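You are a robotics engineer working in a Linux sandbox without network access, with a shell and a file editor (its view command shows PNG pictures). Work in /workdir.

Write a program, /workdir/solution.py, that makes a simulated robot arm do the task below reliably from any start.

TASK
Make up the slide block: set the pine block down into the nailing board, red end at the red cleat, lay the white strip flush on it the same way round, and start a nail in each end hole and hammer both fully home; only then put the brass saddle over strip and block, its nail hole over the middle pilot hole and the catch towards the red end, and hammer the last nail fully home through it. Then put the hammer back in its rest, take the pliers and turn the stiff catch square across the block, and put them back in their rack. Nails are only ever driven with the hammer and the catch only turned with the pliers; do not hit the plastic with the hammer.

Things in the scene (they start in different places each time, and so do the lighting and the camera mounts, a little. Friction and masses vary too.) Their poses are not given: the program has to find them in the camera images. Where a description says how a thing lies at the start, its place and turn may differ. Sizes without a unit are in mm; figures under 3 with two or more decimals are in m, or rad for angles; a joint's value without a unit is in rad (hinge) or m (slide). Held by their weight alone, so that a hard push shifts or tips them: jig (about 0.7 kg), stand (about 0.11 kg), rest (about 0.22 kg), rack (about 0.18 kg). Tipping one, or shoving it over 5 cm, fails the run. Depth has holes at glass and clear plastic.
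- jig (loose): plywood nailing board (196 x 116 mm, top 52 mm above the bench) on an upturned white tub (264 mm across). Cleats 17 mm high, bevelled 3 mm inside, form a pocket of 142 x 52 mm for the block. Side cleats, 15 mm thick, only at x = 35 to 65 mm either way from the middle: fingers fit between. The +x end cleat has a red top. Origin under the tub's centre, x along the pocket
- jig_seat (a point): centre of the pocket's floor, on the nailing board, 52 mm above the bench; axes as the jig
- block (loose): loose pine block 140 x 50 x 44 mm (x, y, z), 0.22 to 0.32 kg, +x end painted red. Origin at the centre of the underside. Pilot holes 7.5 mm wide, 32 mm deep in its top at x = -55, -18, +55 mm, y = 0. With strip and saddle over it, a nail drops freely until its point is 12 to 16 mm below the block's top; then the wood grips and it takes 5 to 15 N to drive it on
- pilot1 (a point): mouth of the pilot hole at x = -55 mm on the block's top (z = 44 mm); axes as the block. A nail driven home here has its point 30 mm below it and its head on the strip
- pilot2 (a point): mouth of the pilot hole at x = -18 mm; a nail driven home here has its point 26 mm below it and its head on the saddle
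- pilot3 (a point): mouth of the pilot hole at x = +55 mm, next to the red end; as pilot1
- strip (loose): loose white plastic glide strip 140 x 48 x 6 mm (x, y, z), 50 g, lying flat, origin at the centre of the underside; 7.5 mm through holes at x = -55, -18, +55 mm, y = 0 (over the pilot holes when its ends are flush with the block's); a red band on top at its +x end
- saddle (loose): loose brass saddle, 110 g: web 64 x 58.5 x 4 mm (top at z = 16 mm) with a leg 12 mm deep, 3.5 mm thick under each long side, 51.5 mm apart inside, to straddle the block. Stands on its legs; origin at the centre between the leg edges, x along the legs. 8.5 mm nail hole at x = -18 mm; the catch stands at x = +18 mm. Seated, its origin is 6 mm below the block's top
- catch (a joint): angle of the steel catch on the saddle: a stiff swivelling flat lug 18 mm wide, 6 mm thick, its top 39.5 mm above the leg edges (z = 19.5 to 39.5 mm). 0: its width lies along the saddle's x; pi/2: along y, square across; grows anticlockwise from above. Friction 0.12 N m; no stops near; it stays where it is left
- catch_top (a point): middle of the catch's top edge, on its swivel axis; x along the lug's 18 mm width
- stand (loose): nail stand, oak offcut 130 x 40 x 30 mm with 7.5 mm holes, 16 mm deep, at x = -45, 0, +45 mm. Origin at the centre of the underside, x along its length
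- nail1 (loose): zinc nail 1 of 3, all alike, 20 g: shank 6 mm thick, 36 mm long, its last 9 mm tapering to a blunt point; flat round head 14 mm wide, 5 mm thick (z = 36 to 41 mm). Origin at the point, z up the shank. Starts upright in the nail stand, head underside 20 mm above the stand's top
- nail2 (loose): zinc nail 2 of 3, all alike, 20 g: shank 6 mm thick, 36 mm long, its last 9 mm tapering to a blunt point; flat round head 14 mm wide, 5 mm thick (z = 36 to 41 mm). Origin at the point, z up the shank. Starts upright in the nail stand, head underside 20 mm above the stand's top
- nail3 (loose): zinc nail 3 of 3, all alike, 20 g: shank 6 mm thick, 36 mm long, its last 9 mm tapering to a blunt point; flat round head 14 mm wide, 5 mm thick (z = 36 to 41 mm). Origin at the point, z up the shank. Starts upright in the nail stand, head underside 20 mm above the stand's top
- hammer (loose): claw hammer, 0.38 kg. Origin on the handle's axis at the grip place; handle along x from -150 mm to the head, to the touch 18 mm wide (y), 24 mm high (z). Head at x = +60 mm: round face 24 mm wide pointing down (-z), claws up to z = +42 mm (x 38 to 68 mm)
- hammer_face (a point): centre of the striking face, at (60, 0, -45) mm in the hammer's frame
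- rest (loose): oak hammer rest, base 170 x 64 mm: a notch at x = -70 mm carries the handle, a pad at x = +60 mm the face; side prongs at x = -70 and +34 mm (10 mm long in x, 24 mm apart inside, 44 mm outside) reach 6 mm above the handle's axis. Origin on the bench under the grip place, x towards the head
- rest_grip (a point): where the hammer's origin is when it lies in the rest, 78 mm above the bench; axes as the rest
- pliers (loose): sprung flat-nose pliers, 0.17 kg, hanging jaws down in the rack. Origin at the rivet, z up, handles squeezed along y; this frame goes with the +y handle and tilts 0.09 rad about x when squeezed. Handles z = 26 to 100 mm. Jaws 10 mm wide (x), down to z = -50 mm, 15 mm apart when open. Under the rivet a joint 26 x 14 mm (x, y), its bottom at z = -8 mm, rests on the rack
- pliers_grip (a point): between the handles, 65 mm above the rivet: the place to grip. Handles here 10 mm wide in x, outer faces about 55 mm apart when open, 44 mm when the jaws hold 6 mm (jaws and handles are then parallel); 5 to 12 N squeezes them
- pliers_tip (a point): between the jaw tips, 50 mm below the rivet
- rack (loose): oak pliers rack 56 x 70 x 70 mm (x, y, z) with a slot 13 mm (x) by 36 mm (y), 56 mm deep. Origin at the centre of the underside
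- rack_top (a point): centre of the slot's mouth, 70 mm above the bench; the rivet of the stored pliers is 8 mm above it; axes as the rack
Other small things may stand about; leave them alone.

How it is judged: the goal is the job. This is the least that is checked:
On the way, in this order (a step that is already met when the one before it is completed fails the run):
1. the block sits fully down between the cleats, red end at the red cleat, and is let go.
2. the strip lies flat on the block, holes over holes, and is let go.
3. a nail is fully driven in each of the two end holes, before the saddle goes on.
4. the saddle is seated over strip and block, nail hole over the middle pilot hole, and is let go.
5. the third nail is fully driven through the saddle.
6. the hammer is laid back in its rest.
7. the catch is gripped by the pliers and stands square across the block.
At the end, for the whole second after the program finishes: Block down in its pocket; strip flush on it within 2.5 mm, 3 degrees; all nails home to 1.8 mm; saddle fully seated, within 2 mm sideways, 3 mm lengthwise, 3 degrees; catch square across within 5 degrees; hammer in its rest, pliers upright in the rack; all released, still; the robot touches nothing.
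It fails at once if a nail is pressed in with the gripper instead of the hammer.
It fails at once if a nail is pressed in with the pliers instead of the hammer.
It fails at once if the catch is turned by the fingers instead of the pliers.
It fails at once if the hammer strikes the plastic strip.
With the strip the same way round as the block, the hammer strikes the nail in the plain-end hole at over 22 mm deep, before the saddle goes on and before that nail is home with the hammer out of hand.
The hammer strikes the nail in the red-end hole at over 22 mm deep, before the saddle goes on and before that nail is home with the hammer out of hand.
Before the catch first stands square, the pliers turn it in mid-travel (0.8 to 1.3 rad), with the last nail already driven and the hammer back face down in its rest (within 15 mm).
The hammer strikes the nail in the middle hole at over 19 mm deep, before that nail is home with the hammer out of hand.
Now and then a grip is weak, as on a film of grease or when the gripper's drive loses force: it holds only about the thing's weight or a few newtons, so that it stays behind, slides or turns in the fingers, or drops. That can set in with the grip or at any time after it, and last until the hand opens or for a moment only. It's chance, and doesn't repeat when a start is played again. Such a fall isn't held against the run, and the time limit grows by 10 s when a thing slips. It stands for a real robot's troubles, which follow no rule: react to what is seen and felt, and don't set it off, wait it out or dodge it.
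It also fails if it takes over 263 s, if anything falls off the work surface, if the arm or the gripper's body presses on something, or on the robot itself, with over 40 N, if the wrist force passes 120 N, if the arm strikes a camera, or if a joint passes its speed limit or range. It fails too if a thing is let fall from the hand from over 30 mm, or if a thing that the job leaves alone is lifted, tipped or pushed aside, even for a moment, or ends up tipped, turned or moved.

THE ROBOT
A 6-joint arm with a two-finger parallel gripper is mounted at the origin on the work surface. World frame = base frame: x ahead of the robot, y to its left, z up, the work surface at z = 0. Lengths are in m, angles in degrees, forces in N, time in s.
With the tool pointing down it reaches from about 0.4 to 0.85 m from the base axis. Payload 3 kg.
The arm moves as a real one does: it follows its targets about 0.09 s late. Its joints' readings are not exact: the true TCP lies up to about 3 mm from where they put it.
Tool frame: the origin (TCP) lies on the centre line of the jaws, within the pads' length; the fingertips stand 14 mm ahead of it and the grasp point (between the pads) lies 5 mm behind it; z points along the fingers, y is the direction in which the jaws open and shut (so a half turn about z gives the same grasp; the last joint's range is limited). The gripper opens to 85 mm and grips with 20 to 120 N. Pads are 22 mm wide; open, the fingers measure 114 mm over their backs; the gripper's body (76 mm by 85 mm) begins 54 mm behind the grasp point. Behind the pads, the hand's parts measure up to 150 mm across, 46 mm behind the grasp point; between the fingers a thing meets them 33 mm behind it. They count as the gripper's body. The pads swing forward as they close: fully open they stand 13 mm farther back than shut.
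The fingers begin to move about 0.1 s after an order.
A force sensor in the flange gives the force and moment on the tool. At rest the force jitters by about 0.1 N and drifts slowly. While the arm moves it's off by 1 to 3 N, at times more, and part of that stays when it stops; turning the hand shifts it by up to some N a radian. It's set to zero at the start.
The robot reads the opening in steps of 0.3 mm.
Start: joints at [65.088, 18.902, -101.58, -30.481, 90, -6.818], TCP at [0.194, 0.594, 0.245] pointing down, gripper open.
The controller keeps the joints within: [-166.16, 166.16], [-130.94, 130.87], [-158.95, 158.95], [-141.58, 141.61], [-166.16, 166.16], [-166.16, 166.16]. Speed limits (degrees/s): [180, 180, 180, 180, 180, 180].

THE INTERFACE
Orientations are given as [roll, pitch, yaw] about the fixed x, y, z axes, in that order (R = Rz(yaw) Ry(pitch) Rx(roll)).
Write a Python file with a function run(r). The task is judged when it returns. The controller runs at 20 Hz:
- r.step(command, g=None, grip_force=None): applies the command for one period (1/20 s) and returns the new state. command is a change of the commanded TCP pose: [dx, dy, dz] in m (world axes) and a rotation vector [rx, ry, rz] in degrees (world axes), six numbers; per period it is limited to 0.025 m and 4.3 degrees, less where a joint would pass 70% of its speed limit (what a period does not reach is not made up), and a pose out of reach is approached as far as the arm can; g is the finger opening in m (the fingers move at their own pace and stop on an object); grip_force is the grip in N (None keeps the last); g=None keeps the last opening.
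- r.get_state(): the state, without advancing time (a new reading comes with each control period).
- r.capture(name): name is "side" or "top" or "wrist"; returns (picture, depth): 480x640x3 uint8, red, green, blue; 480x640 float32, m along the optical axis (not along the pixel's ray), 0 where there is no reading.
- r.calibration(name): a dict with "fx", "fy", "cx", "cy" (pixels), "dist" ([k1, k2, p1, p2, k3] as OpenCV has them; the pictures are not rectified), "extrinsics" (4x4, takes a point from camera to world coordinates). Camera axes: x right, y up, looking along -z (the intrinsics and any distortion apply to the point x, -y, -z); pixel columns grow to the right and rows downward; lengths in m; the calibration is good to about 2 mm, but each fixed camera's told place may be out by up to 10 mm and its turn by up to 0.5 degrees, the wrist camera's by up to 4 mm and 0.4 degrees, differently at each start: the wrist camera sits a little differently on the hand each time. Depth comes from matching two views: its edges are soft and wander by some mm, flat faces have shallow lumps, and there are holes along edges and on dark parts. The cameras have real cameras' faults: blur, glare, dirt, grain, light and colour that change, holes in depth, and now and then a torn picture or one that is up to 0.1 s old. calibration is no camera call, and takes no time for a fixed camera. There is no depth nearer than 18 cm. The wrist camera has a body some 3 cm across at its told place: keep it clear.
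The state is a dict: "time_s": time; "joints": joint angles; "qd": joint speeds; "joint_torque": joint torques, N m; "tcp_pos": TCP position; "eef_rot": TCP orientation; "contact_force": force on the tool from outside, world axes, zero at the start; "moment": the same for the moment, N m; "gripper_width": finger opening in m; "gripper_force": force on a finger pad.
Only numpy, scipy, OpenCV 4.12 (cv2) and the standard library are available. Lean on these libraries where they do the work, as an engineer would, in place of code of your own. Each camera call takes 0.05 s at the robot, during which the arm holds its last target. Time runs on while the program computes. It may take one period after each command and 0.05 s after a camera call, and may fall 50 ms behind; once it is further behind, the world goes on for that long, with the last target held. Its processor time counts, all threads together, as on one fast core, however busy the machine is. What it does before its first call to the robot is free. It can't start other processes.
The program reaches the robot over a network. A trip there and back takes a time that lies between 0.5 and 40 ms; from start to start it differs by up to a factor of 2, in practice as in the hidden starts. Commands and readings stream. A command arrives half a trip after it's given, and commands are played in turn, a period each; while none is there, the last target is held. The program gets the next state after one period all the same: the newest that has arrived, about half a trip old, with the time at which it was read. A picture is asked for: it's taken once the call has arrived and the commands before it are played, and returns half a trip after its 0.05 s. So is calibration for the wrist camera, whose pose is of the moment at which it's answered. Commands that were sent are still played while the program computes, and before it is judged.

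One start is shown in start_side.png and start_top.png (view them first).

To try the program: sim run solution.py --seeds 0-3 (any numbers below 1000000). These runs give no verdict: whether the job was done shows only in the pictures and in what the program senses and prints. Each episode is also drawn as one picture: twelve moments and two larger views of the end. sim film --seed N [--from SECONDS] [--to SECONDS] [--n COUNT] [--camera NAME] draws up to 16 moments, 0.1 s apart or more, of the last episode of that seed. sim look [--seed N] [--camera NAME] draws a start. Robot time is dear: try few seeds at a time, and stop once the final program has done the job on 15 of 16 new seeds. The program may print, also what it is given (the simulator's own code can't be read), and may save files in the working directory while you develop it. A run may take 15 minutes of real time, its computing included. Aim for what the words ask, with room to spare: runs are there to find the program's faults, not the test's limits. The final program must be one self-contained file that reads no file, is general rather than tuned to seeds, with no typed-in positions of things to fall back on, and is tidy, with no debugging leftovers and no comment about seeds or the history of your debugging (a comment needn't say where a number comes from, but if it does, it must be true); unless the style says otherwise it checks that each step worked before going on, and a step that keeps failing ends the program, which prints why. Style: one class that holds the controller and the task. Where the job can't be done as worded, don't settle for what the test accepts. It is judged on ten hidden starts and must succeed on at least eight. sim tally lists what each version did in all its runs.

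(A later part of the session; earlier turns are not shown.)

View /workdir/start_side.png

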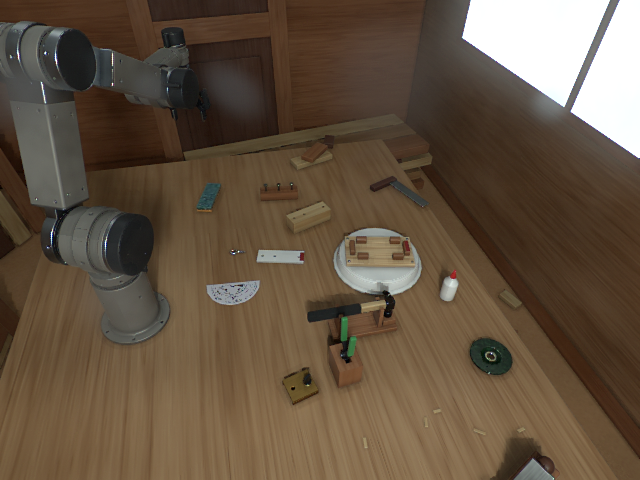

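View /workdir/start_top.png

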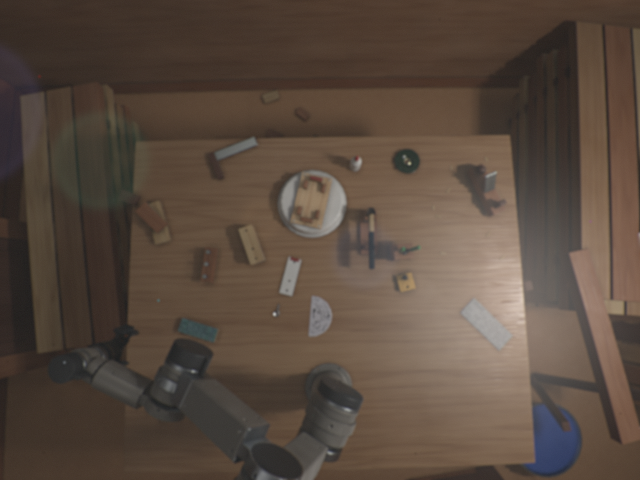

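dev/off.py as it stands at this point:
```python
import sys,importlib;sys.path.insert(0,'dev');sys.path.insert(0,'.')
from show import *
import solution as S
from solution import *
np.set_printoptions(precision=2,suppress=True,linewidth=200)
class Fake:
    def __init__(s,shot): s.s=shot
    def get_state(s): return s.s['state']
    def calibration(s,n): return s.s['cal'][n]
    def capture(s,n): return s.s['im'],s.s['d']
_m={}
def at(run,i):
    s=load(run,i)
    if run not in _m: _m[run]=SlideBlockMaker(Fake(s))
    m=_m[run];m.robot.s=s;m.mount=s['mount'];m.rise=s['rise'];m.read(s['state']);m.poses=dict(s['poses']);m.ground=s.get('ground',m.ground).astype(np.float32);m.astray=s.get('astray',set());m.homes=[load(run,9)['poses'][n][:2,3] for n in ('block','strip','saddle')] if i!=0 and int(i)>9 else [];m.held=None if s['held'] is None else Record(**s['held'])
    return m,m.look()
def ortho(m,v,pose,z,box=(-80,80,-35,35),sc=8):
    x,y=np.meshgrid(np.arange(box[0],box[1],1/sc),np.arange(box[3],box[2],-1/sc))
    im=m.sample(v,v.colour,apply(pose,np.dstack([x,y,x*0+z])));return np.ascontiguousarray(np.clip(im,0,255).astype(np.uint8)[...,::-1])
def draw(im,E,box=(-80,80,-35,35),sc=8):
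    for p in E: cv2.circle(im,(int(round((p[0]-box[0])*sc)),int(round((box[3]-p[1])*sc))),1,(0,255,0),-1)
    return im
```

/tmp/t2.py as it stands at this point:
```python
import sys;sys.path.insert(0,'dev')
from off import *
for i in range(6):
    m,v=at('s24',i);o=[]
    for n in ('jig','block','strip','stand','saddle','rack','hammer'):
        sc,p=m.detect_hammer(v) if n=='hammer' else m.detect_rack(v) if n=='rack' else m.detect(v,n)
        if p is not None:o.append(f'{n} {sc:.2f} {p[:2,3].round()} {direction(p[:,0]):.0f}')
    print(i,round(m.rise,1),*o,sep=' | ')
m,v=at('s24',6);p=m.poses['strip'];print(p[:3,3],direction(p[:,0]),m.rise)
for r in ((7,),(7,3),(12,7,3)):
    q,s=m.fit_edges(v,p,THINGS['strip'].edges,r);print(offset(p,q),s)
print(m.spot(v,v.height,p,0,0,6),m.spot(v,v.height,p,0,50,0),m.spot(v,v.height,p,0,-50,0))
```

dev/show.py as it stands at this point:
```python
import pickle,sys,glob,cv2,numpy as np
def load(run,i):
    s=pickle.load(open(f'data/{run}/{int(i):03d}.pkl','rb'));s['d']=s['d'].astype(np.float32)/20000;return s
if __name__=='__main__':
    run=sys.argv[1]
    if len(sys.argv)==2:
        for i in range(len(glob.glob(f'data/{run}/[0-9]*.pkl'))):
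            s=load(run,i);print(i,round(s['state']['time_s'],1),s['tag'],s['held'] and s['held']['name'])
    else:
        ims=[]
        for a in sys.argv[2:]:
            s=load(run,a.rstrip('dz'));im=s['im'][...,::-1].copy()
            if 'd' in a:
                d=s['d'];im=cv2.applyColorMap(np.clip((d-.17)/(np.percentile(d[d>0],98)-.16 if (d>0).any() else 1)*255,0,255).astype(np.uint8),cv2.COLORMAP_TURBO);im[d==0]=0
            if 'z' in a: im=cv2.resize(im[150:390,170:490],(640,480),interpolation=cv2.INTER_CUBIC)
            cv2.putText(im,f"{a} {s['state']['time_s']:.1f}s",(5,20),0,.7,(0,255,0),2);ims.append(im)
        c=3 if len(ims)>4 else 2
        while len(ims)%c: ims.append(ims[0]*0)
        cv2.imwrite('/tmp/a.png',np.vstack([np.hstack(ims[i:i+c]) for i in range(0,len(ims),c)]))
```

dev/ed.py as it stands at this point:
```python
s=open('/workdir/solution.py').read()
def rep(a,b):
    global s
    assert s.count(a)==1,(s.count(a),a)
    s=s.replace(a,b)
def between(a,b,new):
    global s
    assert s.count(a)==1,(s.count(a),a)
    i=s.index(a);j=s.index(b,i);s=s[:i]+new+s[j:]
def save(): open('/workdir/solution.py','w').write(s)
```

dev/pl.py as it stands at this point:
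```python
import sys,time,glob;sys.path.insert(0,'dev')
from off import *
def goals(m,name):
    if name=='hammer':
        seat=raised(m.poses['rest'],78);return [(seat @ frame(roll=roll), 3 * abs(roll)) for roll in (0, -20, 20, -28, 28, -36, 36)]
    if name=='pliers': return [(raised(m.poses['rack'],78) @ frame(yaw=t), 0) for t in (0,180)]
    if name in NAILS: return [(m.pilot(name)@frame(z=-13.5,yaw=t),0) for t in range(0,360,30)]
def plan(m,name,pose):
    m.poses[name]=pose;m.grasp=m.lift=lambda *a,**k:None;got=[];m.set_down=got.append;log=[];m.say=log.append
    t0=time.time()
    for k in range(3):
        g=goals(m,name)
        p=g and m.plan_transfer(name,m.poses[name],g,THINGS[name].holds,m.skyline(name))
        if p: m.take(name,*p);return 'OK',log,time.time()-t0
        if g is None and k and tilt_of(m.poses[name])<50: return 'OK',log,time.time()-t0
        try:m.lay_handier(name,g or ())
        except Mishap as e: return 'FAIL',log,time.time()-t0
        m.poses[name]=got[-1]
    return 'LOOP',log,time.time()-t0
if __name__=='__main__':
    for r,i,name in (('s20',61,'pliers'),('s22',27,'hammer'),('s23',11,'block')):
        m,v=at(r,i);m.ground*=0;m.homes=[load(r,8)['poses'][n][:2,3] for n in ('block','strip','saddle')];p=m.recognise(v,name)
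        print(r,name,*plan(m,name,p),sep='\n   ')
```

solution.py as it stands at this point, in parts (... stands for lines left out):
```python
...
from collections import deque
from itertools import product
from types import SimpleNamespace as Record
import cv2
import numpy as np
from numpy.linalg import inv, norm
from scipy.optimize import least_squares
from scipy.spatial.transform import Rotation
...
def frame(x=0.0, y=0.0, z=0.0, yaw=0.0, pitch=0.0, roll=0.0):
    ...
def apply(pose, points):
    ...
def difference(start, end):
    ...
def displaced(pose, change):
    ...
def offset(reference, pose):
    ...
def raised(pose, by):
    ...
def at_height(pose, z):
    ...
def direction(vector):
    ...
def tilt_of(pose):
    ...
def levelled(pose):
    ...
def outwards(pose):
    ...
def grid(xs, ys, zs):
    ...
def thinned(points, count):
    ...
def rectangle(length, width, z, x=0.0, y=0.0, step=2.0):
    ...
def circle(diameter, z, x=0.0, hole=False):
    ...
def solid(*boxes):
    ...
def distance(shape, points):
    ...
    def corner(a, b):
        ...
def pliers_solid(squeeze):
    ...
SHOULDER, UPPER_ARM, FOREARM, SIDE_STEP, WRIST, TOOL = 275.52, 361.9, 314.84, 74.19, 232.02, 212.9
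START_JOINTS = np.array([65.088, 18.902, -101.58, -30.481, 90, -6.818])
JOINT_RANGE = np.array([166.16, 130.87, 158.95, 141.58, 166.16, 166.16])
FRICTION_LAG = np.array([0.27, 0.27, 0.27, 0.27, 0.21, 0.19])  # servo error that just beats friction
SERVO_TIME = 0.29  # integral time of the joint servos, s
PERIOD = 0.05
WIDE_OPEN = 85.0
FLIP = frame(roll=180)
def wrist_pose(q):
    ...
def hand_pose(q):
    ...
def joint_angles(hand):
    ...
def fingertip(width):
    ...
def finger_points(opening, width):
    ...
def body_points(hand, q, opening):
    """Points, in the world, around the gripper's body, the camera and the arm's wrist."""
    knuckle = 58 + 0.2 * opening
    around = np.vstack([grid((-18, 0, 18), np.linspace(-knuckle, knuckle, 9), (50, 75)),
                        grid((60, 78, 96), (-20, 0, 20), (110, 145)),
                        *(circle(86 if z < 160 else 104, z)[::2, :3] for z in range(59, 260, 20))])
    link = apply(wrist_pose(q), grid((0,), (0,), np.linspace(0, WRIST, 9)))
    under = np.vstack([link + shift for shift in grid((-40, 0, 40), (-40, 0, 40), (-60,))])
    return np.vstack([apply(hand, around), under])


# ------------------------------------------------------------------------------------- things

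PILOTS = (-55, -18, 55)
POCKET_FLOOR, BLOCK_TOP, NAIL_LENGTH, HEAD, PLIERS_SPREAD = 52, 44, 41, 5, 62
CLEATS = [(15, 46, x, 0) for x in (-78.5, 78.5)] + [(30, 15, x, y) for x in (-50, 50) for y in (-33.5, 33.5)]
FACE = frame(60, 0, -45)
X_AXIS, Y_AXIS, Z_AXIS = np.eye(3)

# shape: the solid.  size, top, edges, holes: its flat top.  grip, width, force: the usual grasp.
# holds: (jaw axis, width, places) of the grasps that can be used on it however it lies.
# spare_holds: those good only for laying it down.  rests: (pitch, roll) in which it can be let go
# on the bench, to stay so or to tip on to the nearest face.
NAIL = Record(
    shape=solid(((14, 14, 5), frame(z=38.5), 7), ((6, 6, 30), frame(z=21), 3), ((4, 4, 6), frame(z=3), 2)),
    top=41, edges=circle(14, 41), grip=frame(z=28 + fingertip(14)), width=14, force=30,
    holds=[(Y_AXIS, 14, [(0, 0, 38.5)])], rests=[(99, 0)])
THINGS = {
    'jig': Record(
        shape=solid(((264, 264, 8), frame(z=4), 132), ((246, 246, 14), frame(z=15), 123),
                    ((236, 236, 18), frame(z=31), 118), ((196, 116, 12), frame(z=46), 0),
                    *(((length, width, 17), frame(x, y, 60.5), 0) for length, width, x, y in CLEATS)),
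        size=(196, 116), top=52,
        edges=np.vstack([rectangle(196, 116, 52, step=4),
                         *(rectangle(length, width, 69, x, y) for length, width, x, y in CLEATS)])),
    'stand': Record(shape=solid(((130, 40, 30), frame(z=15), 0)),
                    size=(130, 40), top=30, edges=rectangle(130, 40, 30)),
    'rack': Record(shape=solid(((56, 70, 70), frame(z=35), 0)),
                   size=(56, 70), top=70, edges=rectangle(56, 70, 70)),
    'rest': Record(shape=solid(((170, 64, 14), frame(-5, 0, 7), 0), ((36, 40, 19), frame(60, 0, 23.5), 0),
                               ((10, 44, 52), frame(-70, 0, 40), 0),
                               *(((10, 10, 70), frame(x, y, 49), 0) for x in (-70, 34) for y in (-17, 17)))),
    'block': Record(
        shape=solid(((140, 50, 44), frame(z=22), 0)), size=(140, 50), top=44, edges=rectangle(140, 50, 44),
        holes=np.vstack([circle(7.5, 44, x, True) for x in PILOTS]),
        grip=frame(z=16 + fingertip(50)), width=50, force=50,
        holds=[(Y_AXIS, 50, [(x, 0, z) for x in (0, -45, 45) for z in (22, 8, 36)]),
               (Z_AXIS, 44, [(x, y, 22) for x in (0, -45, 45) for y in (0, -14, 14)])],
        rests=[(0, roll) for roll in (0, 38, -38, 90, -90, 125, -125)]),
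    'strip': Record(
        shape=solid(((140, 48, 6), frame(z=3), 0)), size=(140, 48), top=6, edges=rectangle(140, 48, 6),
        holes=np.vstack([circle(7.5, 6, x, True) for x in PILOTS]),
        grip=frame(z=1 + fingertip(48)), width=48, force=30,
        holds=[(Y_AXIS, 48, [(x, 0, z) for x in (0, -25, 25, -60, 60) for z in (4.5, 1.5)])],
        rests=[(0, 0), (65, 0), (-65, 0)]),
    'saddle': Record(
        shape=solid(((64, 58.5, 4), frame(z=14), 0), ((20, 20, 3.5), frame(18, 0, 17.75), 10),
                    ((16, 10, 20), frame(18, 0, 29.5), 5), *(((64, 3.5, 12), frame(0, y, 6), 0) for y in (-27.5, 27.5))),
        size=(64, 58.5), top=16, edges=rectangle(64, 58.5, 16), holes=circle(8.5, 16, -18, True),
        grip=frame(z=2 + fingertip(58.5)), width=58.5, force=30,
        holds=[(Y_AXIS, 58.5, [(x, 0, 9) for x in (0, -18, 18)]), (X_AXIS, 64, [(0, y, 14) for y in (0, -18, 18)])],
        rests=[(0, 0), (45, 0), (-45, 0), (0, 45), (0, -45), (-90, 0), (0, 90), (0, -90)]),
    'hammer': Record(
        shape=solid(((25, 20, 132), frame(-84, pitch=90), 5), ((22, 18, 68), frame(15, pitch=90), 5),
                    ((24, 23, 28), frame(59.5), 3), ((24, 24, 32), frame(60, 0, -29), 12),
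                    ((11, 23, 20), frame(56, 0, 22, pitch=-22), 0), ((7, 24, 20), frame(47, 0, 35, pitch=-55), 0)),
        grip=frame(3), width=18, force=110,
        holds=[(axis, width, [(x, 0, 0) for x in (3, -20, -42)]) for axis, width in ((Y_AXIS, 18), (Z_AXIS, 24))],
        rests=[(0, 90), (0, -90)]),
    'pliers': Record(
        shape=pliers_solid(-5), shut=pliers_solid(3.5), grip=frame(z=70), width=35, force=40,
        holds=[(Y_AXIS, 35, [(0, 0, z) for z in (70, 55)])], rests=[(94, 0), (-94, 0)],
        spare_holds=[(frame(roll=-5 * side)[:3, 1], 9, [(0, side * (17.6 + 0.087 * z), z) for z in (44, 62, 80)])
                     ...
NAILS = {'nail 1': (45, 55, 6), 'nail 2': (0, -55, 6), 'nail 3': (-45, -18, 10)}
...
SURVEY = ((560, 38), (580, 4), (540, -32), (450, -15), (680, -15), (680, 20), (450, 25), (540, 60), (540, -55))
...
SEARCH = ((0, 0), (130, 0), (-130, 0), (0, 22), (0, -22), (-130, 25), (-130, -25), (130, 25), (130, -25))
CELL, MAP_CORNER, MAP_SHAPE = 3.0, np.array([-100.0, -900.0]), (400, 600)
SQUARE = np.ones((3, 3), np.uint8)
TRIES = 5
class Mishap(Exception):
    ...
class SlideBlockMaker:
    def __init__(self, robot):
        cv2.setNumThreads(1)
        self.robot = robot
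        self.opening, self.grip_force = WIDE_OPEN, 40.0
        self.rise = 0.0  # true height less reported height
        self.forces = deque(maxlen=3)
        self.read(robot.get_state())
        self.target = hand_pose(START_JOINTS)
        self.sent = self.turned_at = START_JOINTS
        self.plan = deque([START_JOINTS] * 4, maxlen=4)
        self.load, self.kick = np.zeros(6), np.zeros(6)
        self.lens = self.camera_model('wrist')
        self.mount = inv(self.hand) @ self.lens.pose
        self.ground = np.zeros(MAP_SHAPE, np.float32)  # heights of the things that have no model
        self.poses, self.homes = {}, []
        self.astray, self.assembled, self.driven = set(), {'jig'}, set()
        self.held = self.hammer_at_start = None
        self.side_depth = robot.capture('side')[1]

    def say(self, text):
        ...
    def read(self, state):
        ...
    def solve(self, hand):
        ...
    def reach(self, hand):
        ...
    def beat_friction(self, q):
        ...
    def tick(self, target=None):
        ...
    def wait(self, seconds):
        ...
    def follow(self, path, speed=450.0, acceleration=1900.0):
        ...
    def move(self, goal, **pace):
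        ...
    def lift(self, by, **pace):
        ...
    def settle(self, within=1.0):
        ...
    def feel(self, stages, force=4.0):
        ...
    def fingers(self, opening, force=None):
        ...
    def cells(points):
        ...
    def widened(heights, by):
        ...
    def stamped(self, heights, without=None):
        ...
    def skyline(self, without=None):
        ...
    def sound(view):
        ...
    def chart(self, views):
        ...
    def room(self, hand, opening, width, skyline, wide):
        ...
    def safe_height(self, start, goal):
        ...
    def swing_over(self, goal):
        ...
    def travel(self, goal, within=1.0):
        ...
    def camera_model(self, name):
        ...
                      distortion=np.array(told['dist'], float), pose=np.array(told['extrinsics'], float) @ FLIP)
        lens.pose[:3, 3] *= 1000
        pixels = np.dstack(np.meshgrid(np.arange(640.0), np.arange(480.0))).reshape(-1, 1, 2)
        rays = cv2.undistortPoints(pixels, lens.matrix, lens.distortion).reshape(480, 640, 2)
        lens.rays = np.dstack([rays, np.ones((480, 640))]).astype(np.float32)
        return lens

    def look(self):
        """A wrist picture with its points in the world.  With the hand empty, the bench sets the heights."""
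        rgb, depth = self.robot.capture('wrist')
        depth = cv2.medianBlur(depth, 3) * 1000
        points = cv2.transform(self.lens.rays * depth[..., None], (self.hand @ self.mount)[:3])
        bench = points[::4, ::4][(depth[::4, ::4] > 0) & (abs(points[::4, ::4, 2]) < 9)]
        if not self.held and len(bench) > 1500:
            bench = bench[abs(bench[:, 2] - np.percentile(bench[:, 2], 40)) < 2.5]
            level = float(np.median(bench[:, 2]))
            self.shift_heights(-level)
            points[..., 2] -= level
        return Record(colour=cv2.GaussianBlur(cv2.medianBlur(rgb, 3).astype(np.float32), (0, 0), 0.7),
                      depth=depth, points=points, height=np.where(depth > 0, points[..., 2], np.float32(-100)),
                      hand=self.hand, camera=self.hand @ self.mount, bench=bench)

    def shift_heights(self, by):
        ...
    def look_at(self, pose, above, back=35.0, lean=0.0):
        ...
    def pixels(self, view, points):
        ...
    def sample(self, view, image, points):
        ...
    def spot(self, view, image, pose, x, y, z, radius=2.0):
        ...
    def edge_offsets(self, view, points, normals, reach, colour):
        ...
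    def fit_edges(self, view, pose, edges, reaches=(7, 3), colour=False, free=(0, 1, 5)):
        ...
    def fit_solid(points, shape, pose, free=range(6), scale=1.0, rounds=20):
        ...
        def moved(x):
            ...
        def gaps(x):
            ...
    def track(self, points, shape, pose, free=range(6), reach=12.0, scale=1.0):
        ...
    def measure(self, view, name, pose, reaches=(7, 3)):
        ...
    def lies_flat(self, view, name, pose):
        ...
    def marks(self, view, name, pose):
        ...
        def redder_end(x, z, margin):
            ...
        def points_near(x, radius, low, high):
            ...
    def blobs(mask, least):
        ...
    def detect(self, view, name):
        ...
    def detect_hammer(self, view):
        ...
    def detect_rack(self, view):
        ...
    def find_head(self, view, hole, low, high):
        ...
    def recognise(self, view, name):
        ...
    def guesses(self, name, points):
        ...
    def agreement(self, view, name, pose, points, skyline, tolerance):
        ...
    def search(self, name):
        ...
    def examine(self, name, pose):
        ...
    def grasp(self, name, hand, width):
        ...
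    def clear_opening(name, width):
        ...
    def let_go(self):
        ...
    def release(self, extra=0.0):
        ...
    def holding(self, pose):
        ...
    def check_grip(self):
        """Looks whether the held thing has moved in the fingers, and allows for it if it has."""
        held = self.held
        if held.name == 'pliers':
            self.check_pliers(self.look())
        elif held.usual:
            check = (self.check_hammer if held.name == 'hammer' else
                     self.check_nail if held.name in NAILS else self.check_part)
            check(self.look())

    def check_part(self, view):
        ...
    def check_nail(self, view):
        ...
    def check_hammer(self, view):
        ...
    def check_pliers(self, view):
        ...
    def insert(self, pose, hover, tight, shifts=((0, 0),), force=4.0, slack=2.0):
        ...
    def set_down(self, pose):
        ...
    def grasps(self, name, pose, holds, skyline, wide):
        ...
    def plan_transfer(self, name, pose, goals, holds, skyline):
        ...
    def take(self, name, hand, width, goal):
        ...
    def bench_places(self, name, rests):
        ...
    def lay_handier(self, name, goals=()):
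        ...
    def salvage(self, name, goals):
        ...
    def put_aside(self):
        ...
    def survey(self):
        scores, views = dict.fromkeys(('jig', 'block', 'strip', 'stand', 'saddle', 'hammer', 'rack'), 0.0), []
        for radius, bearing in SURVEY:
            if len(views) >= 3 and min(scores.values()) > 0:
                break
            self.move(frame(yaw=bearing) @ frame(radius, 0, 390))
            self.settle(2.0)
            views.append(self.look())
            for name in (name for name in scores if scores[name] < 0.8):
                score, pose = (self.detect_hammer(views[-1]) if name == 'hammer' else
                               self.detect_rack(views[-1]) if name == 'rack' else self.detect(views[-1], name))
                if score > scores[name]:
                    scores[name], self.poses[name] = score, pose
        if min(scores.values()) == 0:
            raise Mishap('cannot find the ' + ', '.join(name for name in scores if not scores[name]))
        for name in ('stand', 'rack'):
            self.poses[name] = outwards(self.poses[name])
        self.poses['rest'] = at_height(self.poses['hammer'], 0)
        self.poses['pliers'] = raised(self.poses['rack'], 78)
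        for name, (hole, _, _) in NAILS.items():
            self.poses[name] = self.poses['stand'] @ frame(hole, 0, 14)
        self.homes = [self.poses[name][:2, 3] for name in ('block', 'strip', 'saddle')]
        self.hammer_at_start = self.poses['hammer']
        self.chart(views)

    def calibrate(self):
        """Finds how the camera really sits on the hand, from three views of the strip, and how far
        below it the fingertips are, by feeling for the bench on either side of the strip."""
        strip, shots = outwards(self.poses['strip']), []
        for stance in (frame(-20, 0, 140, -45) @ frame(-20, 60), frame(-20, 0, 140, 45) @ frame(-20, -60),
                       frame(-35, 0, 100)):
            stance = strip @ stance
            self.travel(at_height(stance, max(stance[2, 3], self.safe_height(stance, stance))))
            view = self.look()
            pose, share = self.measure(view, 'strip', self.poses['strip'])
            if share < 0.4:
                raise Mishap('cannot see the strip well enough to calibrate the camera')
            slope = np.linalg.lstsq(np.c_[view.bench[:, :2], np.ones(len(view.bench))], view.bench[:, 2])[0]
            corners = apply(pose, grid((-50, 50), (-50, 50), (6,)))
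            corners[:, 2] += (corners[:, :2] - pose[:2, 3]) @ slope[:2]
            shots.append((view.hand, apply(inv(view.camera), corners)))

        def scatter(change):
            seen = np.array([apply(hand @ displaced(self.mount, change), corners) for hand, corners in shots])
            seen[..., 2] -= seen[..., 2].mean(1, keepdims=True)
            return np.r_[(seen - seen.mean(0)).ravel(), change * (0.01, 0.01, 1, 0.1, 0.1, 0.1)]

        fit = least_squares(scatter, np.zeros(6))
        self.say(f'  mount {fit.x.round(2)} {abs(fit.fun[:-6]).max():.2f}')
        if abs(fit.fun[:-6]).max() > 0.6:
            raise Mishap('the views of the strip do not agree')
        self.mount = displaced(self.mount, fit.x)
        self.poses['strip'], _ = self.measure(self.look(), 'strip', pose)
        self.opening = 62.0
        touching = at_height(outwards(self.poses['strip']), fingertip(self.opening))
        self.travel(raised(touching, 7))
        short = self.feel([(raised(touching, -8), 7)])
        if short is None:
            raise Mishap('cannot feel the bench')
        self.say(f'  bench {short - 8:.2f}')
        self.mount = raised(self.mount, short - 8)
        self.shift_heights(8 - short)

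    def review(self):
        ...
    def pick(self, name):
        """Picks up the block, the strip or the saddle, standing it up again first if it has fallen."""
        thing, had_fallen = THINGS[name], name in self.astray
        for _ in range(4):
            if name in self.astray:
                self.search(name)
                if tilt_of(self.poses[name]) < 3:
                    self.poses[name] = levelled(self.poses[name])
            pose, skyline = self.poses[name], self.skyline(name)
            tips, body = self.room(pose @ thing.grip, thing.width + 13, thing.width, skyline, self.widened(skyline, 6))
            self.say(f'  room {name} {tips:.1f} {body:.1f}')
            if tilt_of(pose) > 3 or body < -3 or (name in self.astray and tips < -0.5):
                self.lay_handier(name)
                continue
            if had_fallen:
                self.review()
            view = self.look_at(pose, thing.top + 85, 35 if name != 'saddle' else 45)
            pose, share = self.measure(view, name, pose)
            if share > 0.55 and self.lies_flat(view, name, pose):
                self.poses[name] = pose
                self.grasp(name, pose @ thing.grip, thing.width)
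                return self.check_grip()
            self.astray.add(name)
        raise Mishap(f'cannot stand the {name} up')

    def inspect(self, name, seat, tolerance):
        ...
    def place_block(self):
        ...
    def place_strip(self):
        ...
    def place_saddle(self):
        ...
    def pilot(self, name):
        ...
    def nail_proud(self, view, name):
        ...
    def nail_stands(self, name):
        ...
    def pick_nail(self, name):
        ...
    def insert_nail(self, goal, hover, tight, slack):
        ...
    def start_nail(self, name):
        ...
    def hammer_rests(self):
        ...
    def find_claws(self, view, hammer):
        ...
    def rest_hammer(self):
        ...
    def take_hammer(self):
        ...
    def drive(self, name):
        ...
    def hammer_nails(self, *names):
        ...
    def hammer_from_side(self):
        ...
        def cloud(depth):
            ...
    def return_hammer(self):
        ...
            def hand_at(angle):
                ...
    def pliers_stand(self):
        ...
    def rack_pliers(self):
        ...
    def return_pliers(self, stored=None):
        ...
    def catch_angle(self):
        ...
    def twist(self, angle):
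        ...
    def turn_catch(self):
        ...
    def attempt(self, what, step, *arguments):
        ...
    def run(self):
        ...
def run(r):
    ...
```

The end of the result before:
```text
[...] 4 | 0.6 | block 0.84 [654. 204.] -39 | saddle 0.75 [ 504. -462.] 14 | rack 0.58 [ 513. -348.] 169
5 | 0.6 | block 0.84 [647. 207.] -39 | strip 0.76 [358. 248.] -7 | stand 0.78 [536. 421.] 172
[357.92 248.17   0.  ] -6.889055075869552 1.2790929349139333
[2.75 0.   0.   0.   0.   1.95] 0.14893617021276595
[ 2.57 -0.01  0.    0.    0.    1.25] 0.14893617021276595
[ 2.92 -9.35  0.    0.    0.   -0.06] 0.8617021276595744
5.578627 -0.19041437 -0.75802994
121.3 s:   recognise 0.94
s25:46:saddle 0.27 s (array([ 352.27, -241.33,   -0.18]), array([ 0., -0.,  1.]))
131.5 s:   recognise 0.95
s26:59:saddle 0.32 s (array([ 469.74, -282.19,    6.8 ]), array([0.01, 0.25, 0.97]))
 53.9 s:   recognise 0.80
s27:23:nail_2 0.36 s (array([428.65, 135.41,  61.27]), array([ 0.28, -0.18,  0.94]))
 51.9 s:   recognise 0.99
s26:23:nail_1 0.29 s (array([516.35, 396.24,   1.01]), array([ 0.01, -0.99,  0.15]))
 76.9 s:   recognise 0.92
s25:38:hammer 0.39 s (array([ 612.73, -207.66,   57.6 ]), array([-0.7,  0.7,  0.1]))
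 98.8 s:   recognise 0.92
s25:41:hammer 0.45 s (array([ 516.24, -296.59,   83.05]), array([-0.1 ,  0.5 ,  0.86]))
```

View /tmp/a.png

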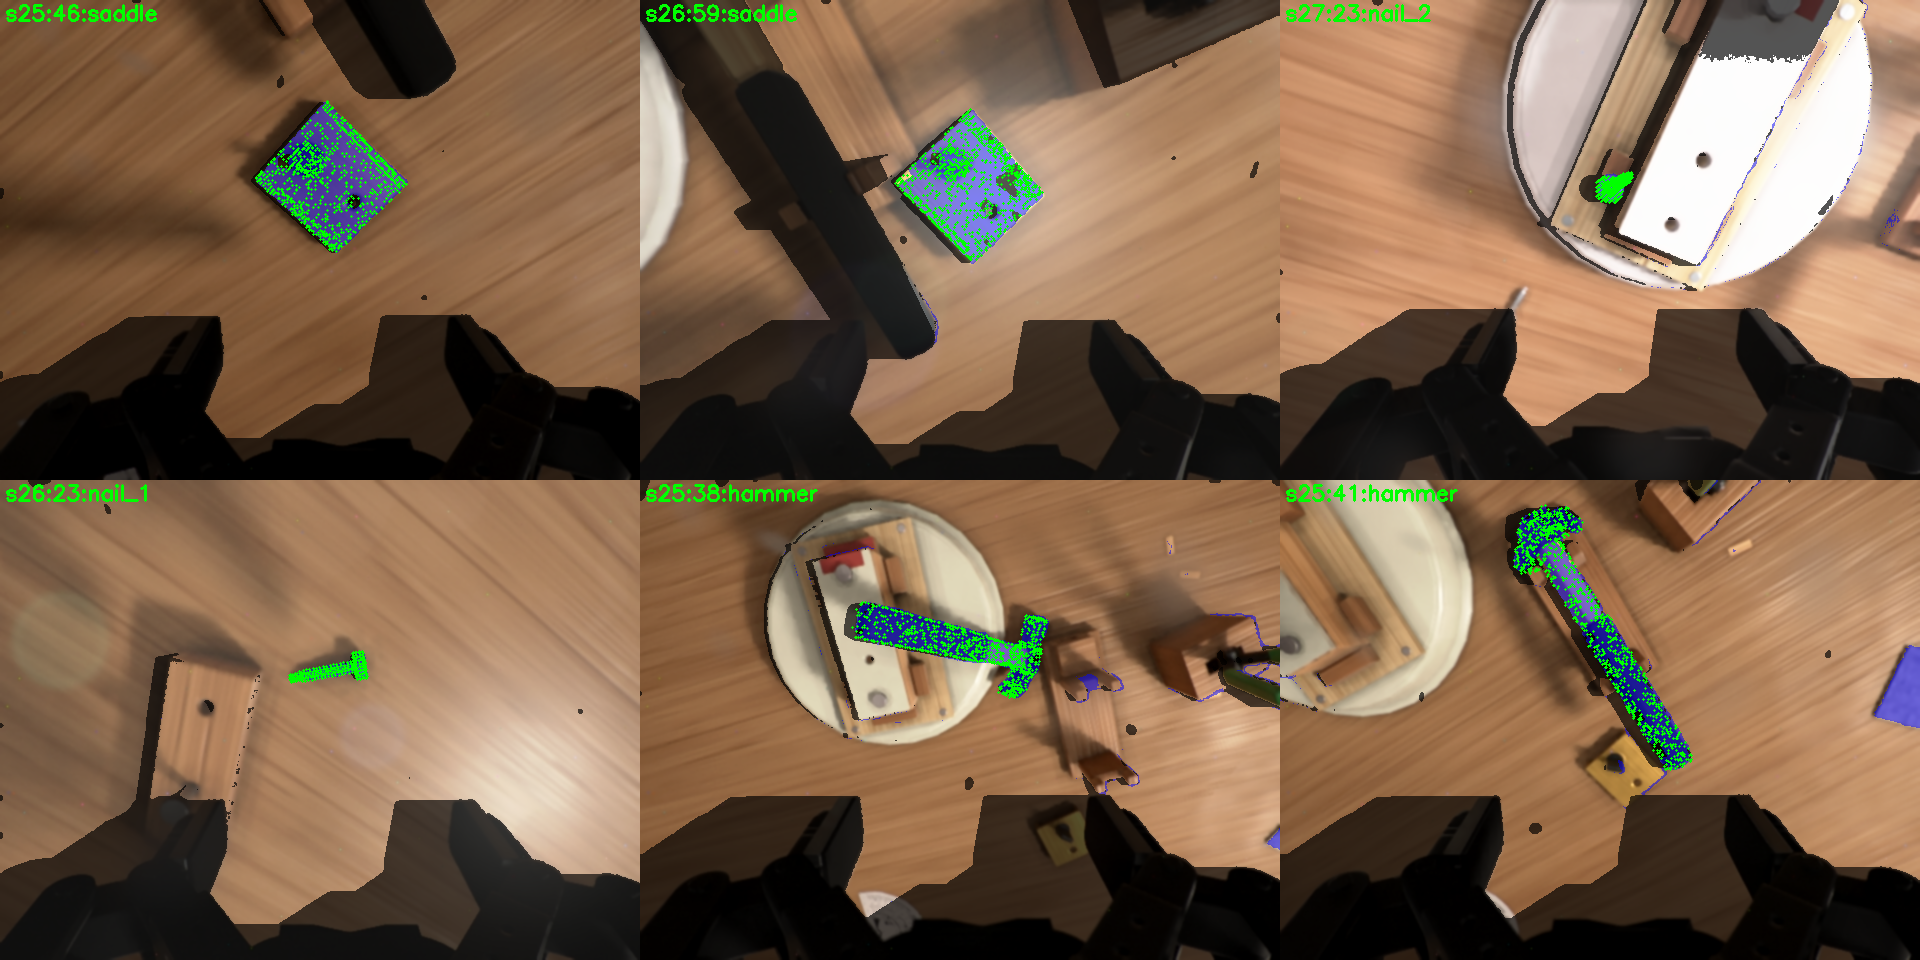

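```bash
cd /workdir && cat > /tmp/t2.py <<'E'
import sys;sys.path.insert(0,'dev')
from off import *
for i in (0,3):
    m,view=at('s24',i);thing=THINGS['strip']
    flat = (abs(cv2.medianBlur(view.height, 5) - thing.top) < 3).astype(np.uint8)
    for blob in m.blobs(cv2.morphologyEx(flat, cv2.MORPH_OPEN, np.ones((7, 7), np.uint8)), 300):
        points = view.points[blob & (abs(view.height - thing.top) < 4)]
        centre, sides, angle = cv2.minAreaRect(points[:, :2].copy());print(i,np.round(centre),np.round(sides),points[:,2].mean())
        for quarter in range(4):
            if np.all(abs(np.roll(sides, quarter) - thing.size) < 8 + 0.03 * np.array(thing.size)):
                pose, share = m.fit_edges(view, frame(*centre, 0, angle + 90 * quarter), thing.edges);print('   ',share,m.marks(view,'strip',pose))
    if i==0: cv2.imwrite('/tmp/a.png',cv2.applyColorMap(np.clip((view.height+4)*18,0,255).astype(np.uint8),cv2.COLORMAP_TURBO))
E
python3 /tmp/t2.py
```

View /tmp/a.png

```text
0 [382. 243.] [48. 80.] 5.1751056
0 [313. 246.] [45. 46.] 4.8020744
3 [394. 239.] [53. 83.] 6.1896358
```

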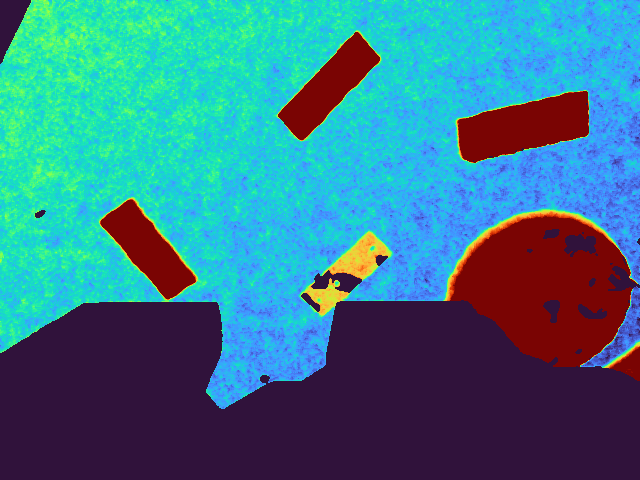

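```bash
cd /workdir && cat > /tmp/t2.py <<'E'
import sys,glob;sys.path.insert(0,'dev')
from off import *
for i in range(11):
    s=load('s24',i);b=s['im'].min(2);h=s['d']==0
    print(i,round(s['state']['time_s'],2),'mean',s['im'][:280].mean().round(),'sat',(b>245).sum(),'sat holes',(h&(b>245)).sum(),'holes by brightness',[round(h[:280][(b[:280]>=a)&(b[:280]<a+20)].mean(),3) for a in (140,180,200,220,240)])
for run in ('s10','s13','s21','s22','s25','s26','s27'):
    o=[]
    for i in range(len(glob.glob(f'data/{run}/[0-9]*.pkl'))):
        s=load(run,i)
        if not s['held']:o.append(int(((s['d']==0)&(s['im'].min(2)>245)).sum()/100))
    print(run,o)
E
python3 /tmp/t2.py 2>/dev/null; python3 dev/show.py s24 6d 7d 8d 9d 10d 7
```

View /tmp/a.png

```text
0 1.72 mean 195.0 sat 19054 sat holes 5458 holes by brightness [np.float64(0.005), np.float64(0.008), np.float64(0.019), np.float64(0.008), np.float64(0.16)]
1 3.21 mean 199.0 sat 20394 sat holes 5603 holes by brightness [np.float64(0.009), np.float64(0.01), np.float64(0.008), np.float64(0.029), np.float64(0.15)]
2 4.8 mean 224.0 sat 33938 sat holes 8934 holes by brightness [np.float64(0.026), np.float64(0.019), np.float64(0.009), np.float64(0.057), np.float64(0.208)]
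3 6.04 mean 187.0 sat 19931 sat holes 2711 holes by brightness [np.float64(0.021), np.float64(0.028), np.float64(0.026), np.float64(0.027), np.float64(0.099)]
4 7.49 mean 200.0 sat 19069 sat holes 2717 holes by brightness [np.float64(0.009), np.float64(0.009), np.float64(0.006), np.float64(0.008), np.float64(0.046)]
5 9.19 mean 186.0 sat 12938 sat holes 3115 holes by brightness [np.float64(0.008), np.float64(0.01), np.float64(0.007), np.float64(0.025), np.float64(0.067)]
6 11.33 mean 209.0 sat 13494 sat holes 1617 holes by brightness [np.float64(0.006), np.float64(0.005), np.float64(0.014), np.float64(0.035), np.float64(0.115)]
7 11.68 mean 221.0 sat 13821 sat holes 1468 holes by brightness [np.float64(0.007), np.float64(0.005), np.float64(0.005), np.float64(0.006), np.float64(0.101)]
8 11.97 mean 216.0 sat 13770 sat holes 1278 holes by brightness [np.float64(0.007), np.float64(0.004), np.float64(0.004), np.float64(0.004), np.float64(0.088)]
9 12.22 mean 195.0 sat 13399 sat holes 836 holes by brightness [np.float64(0.005), np.float64(0.009), np.float64(0.0), np.float64(0.006), np.float64(0.058)]
10 12.52 mean 236.0 sat 14715 sat holes 1953 holes by brightness [np.float64(0.017), np.float64(0.008), np.float64(0.005), np.float64(0.005), np.float64(0.108)]
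s10 [0, 0, 0, 0, 0, 3, 0, 0, 0, 0, 0, 0, 0, 0, 0, 0, 0, 0, 0, 0, 0, 4, 0, 0, 7, 0, 0, 0, 0, 25, 0, 0, 0]
s13 [12, 0, 0, 0, 15, 0, 0, 0, 0, 0, 0, 0, 0, 30, 0, 0, 0, 0, 0, 0, 1, 0, 0, 0, 0, 0, 0, 0, 0]
s21 [0, 0, 0, 0, 0, 0, 0, 0, 0, 0, 0, 0, 0, 0, 0, 0, 0, 0, 0, 0, 0, 0, 0, 0, 0, 0, 0, 0, 4, 0, 0, 0, 0, 0, 0, 0, 0, 0, 0, 0, 0]
s22 [0, 0, 0, 0, 0, 0, 0, 0, 0, 0, 0, 55, 0, 0, 0, 0, 0, 0, 0, 0, 0, 0, 0, 0, 0, 21, 0, 0, 0]
s25 [21, 0, 0, 0, 0, 2, 2, 0, 0, 0, 1, 0, 0, 0, 0, 0, 0, 0, 0, 0, 0, 0, 0, 0, 0, 0, 0, 0, 0, 0, 0, 0, 0, 0, 0, 0, 0, 0, 0, 0, 0, 0, 0, 0, 0, 0, 0]
s26 [0, 0, 0, 0, 1, 0, 0, 0, 0, 0, 0, 0, 0, 0, 67, 0, 0, 0, 0, 0, 0, 0, 0, 0, 0, 0, 0, 1, 0, 0, 0, 0, 0, 0, 0, 0, 0, 0, 0]
s27 [0, 0, 0, 0, 11, 3, 0, 0, 0, 0, 0, 0, 1, 0, 1, 0, 0, 45, 0, 0, 0, 0, 0, 0, 4, 0, 0]
```

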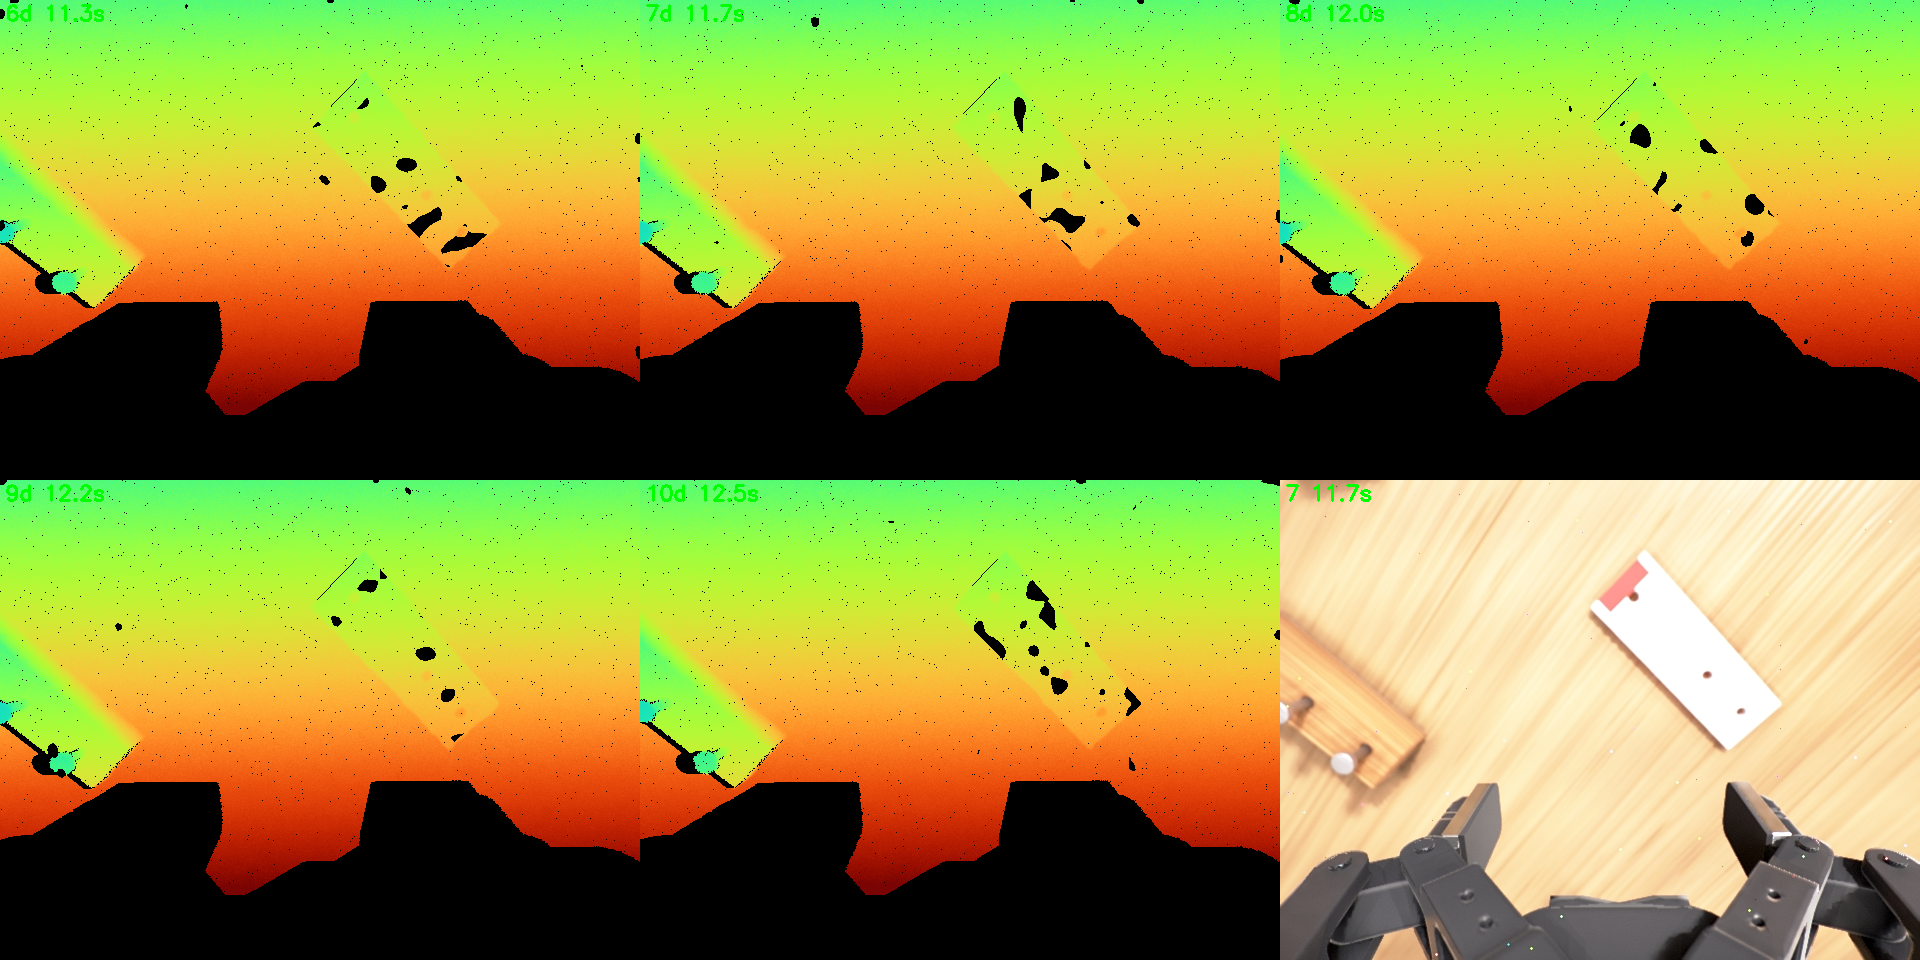

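```bash
cd /workdir && python3 - <<'E'
import sys;sys.path.insert(0,'dev')
from ed import *
rep('''    def look(self):
        """A wrist picture with its points in the world.  With the hand empty, the bench sets the heights."""
        rgb, depth = self.robot.capture('wrist')
''','''    def look(self, twice=True):
        """A wrist picture with its points in the world.  With the hand empty, the bench sets the heights.
        A second shot fills the first one's holes in depth and may be less glaring."""
        rgb, depth = self.robot.capture('wrist')
        if twice:
            self.read(self.robot.get_state())
            later_rgb, later_depth = self.robot.capture('wrist')
            depth = np.where(later_depth > 0, later_depth, depth)
            rgb = min(later_rgb, rgb, key=lambda picture: np.count_nonzero(picture > 250) // 3000)
''')
rep("self.check_pliers(self.look())","self.check_pliers(self.look(twice=False))")
rep("check(self.look())","check(self.look(twice=False))")
rep('''                    scores[name], self.poses[name] = score, pose
''','''                    scores[name], self.sightings[name] = score, (views[-1], pose)
''')
rep('''        for name in ('stand', 'rack'):
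            self.poses[name] = outwards(self.poses[name])
''','''        self.arrange()
        self.chart(views)

    def arrange(self):
        """Works out where everything is from the survey, with the camera where it is now known to sit."""
        for name, (view, pose) in self.sightings.items():
            self.poses[name] = at_height(levelled(view.hand @ self.mount @ inv(view.camera) @ pose), pose[2, 3])
        for name in ('stand', 'rack'):
            self.poses[name] = outwards(self.poses[name])
''')
rep('''        self.hammer_at_start = self.poses['hammer']
        self.chart(views)
''','''        self.hammer_at_start = self.poses['hammer']
''')
rep("self.poses, self.homes = {}, []","self.sightings, self.poses, self.homes = {}, {}, []")
rep("pose, share = self.measure(view, 'strip', self.poses['strip'])","pose, share = self.measure(view, 'strip', self.poses['strip'], (18, 12, 7, 3))")
rep('''        self.poses['strip'], _ = self.measure(self.look(), 'strip', pose)
''','''        self.arrange()
        self.poses['strip'], _ = self.measure(self.look(), 'strip', self.poses['strip'], (10, 5, 3))
''')
rep("pose, share = self.measure(view, name, pose)\n            if share > 0.55 and self.lies","pose, share = self.measure(view, name, pose, (10, 5, 3))\n            if share > 0.55 and self.lies")
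rep("holds=[(Y_AXIS, 14, [(0, 0, 38.5)])], rests=[(99, 0)])","holds=[(frame(yaw=turn)[:3, 1], 14, [(0, 0, 38.5)]) for turn in (0, 45, 90, 135)], rests=[(81, 0)])")
save()
E
cat > /tmp/t2.py <<'E'
import sys,glob;sys.path.insert(0,'dev')
from pl import *
for run in ('s10','s11','s13','s14','s20','s21','s22','s25','s26','s27'):
    S_=[load(run,i) for i in range(len(glob.glob(f'data/{run}/[0-9]*.pkl')))];good=S_[12]['mount'];o=[]
    for n,tag in (('block','place_block/pick/check'),('saddle','place_saddle/pick/check'),('jig','place_block/pick/look'),('stand','insert/check_grip'),('hammer','take_hammer/check'),('rack','twist')):
        t=[s for s in S_ if tag in s['tag'] and (n!='stand' or s['held']['name']=='nail 1')]
        if not t:continue
        true=t[0]['poses'][n];best=(0,)
        for i in range(4):
            if 'survey' not in S_[i]['tag'] or best[0]>=.8:continue
            m,v=at(run,i);sc,p=m.detect_hammer(v) if n=='hammer' else m.detect_rack(v) if n=='rack' else m.detect(v,n)
            if sc>best[0]:best=(sc,v,p)
        if best[0]:
            _,v,p=best;o.append(f"{n} {norm((p-true)[:2,3]):.1f}>{norm((v.hand@good@inv(v.camera)@p-true)[:2,3]):.1f}")
    print(run,*o,sep=' | ')
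m,v=at('s27',23);m.homes=[load('s27',8)['poses'][n][:2,3] for n in ('block','strip','saddle')];p=m.recognise(v,'nail 2')
hole=m.poses['stand']@frame(0,0,14);print(m.plan_transfer('nail 2',p,[(hole @ frame(z=z, yaw=turn), 3 * z) for z in (1, 4) for turn in range(0, 360, 30)],NAIL.holds,m.skyline('nail 2')))
E
python3 /tmp/t2.py
```

```text
s10 | block 6.1>0.3 | saddle 4.7>0.6 | jig 3.8>1.5 | stand 5.1>0.6 | hammer 6.3>0.1 | rack 4.4>0.6
s11 | block 3.0>2.2 | saddle 3.9>0.5 | jig 3.6>1.6 | stand 4.4>1.1 | hammer 2.3>1.5 | rack 4.9>0.3
s13 | block 2.2>1.6 | saddle 2.7>1.1 | jig 2.1>1.4 | stand 1.6>2.0 | hammer 1.4>3.2 | rack 4.3>0.4
s14 | block 2.4>0.4 | saddle 4.2>1.2 | jig 1.0>0.5 | stand 2.1>1.2 | hammer 6.9>3.2 | rack 0.3>0.1
s20 | block 3.7>2.1 | saddle 2.6>0.6 | jig 2.4>0.9 | stand 3.0>1.5 | hammer 5.3>2.2
s21 | block 0.4>1.3 | saddle 3.1>1.5 | jig 1.8>0.8 | stand 3.8>1.2 | hammer 1.1>1.1 | rack 3.9>1.1
s22 | block 1.2>1.3 | jig 3.7>2.8 | stand 1.0>1.1 | hammer 2.9>2.5
s25 | block 6.0>0.4 | saddle 486.5>493.3 | jig 5.3>0.9 | stand 6.9>1.2 | hammer 5.8>1.3 | rack 4.3>0.3
s26 | block 6.6>1.1 | saddle 6.4>0.6 | jig 5.1>0.4 | stand 4.0>0.8 | hammer 9.4>2.5
s27 | block 6.4>1.7 | jig 4.2>1.3 | stand 4.8>1.0
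 53.9 s:   recognise 0.80
None
```

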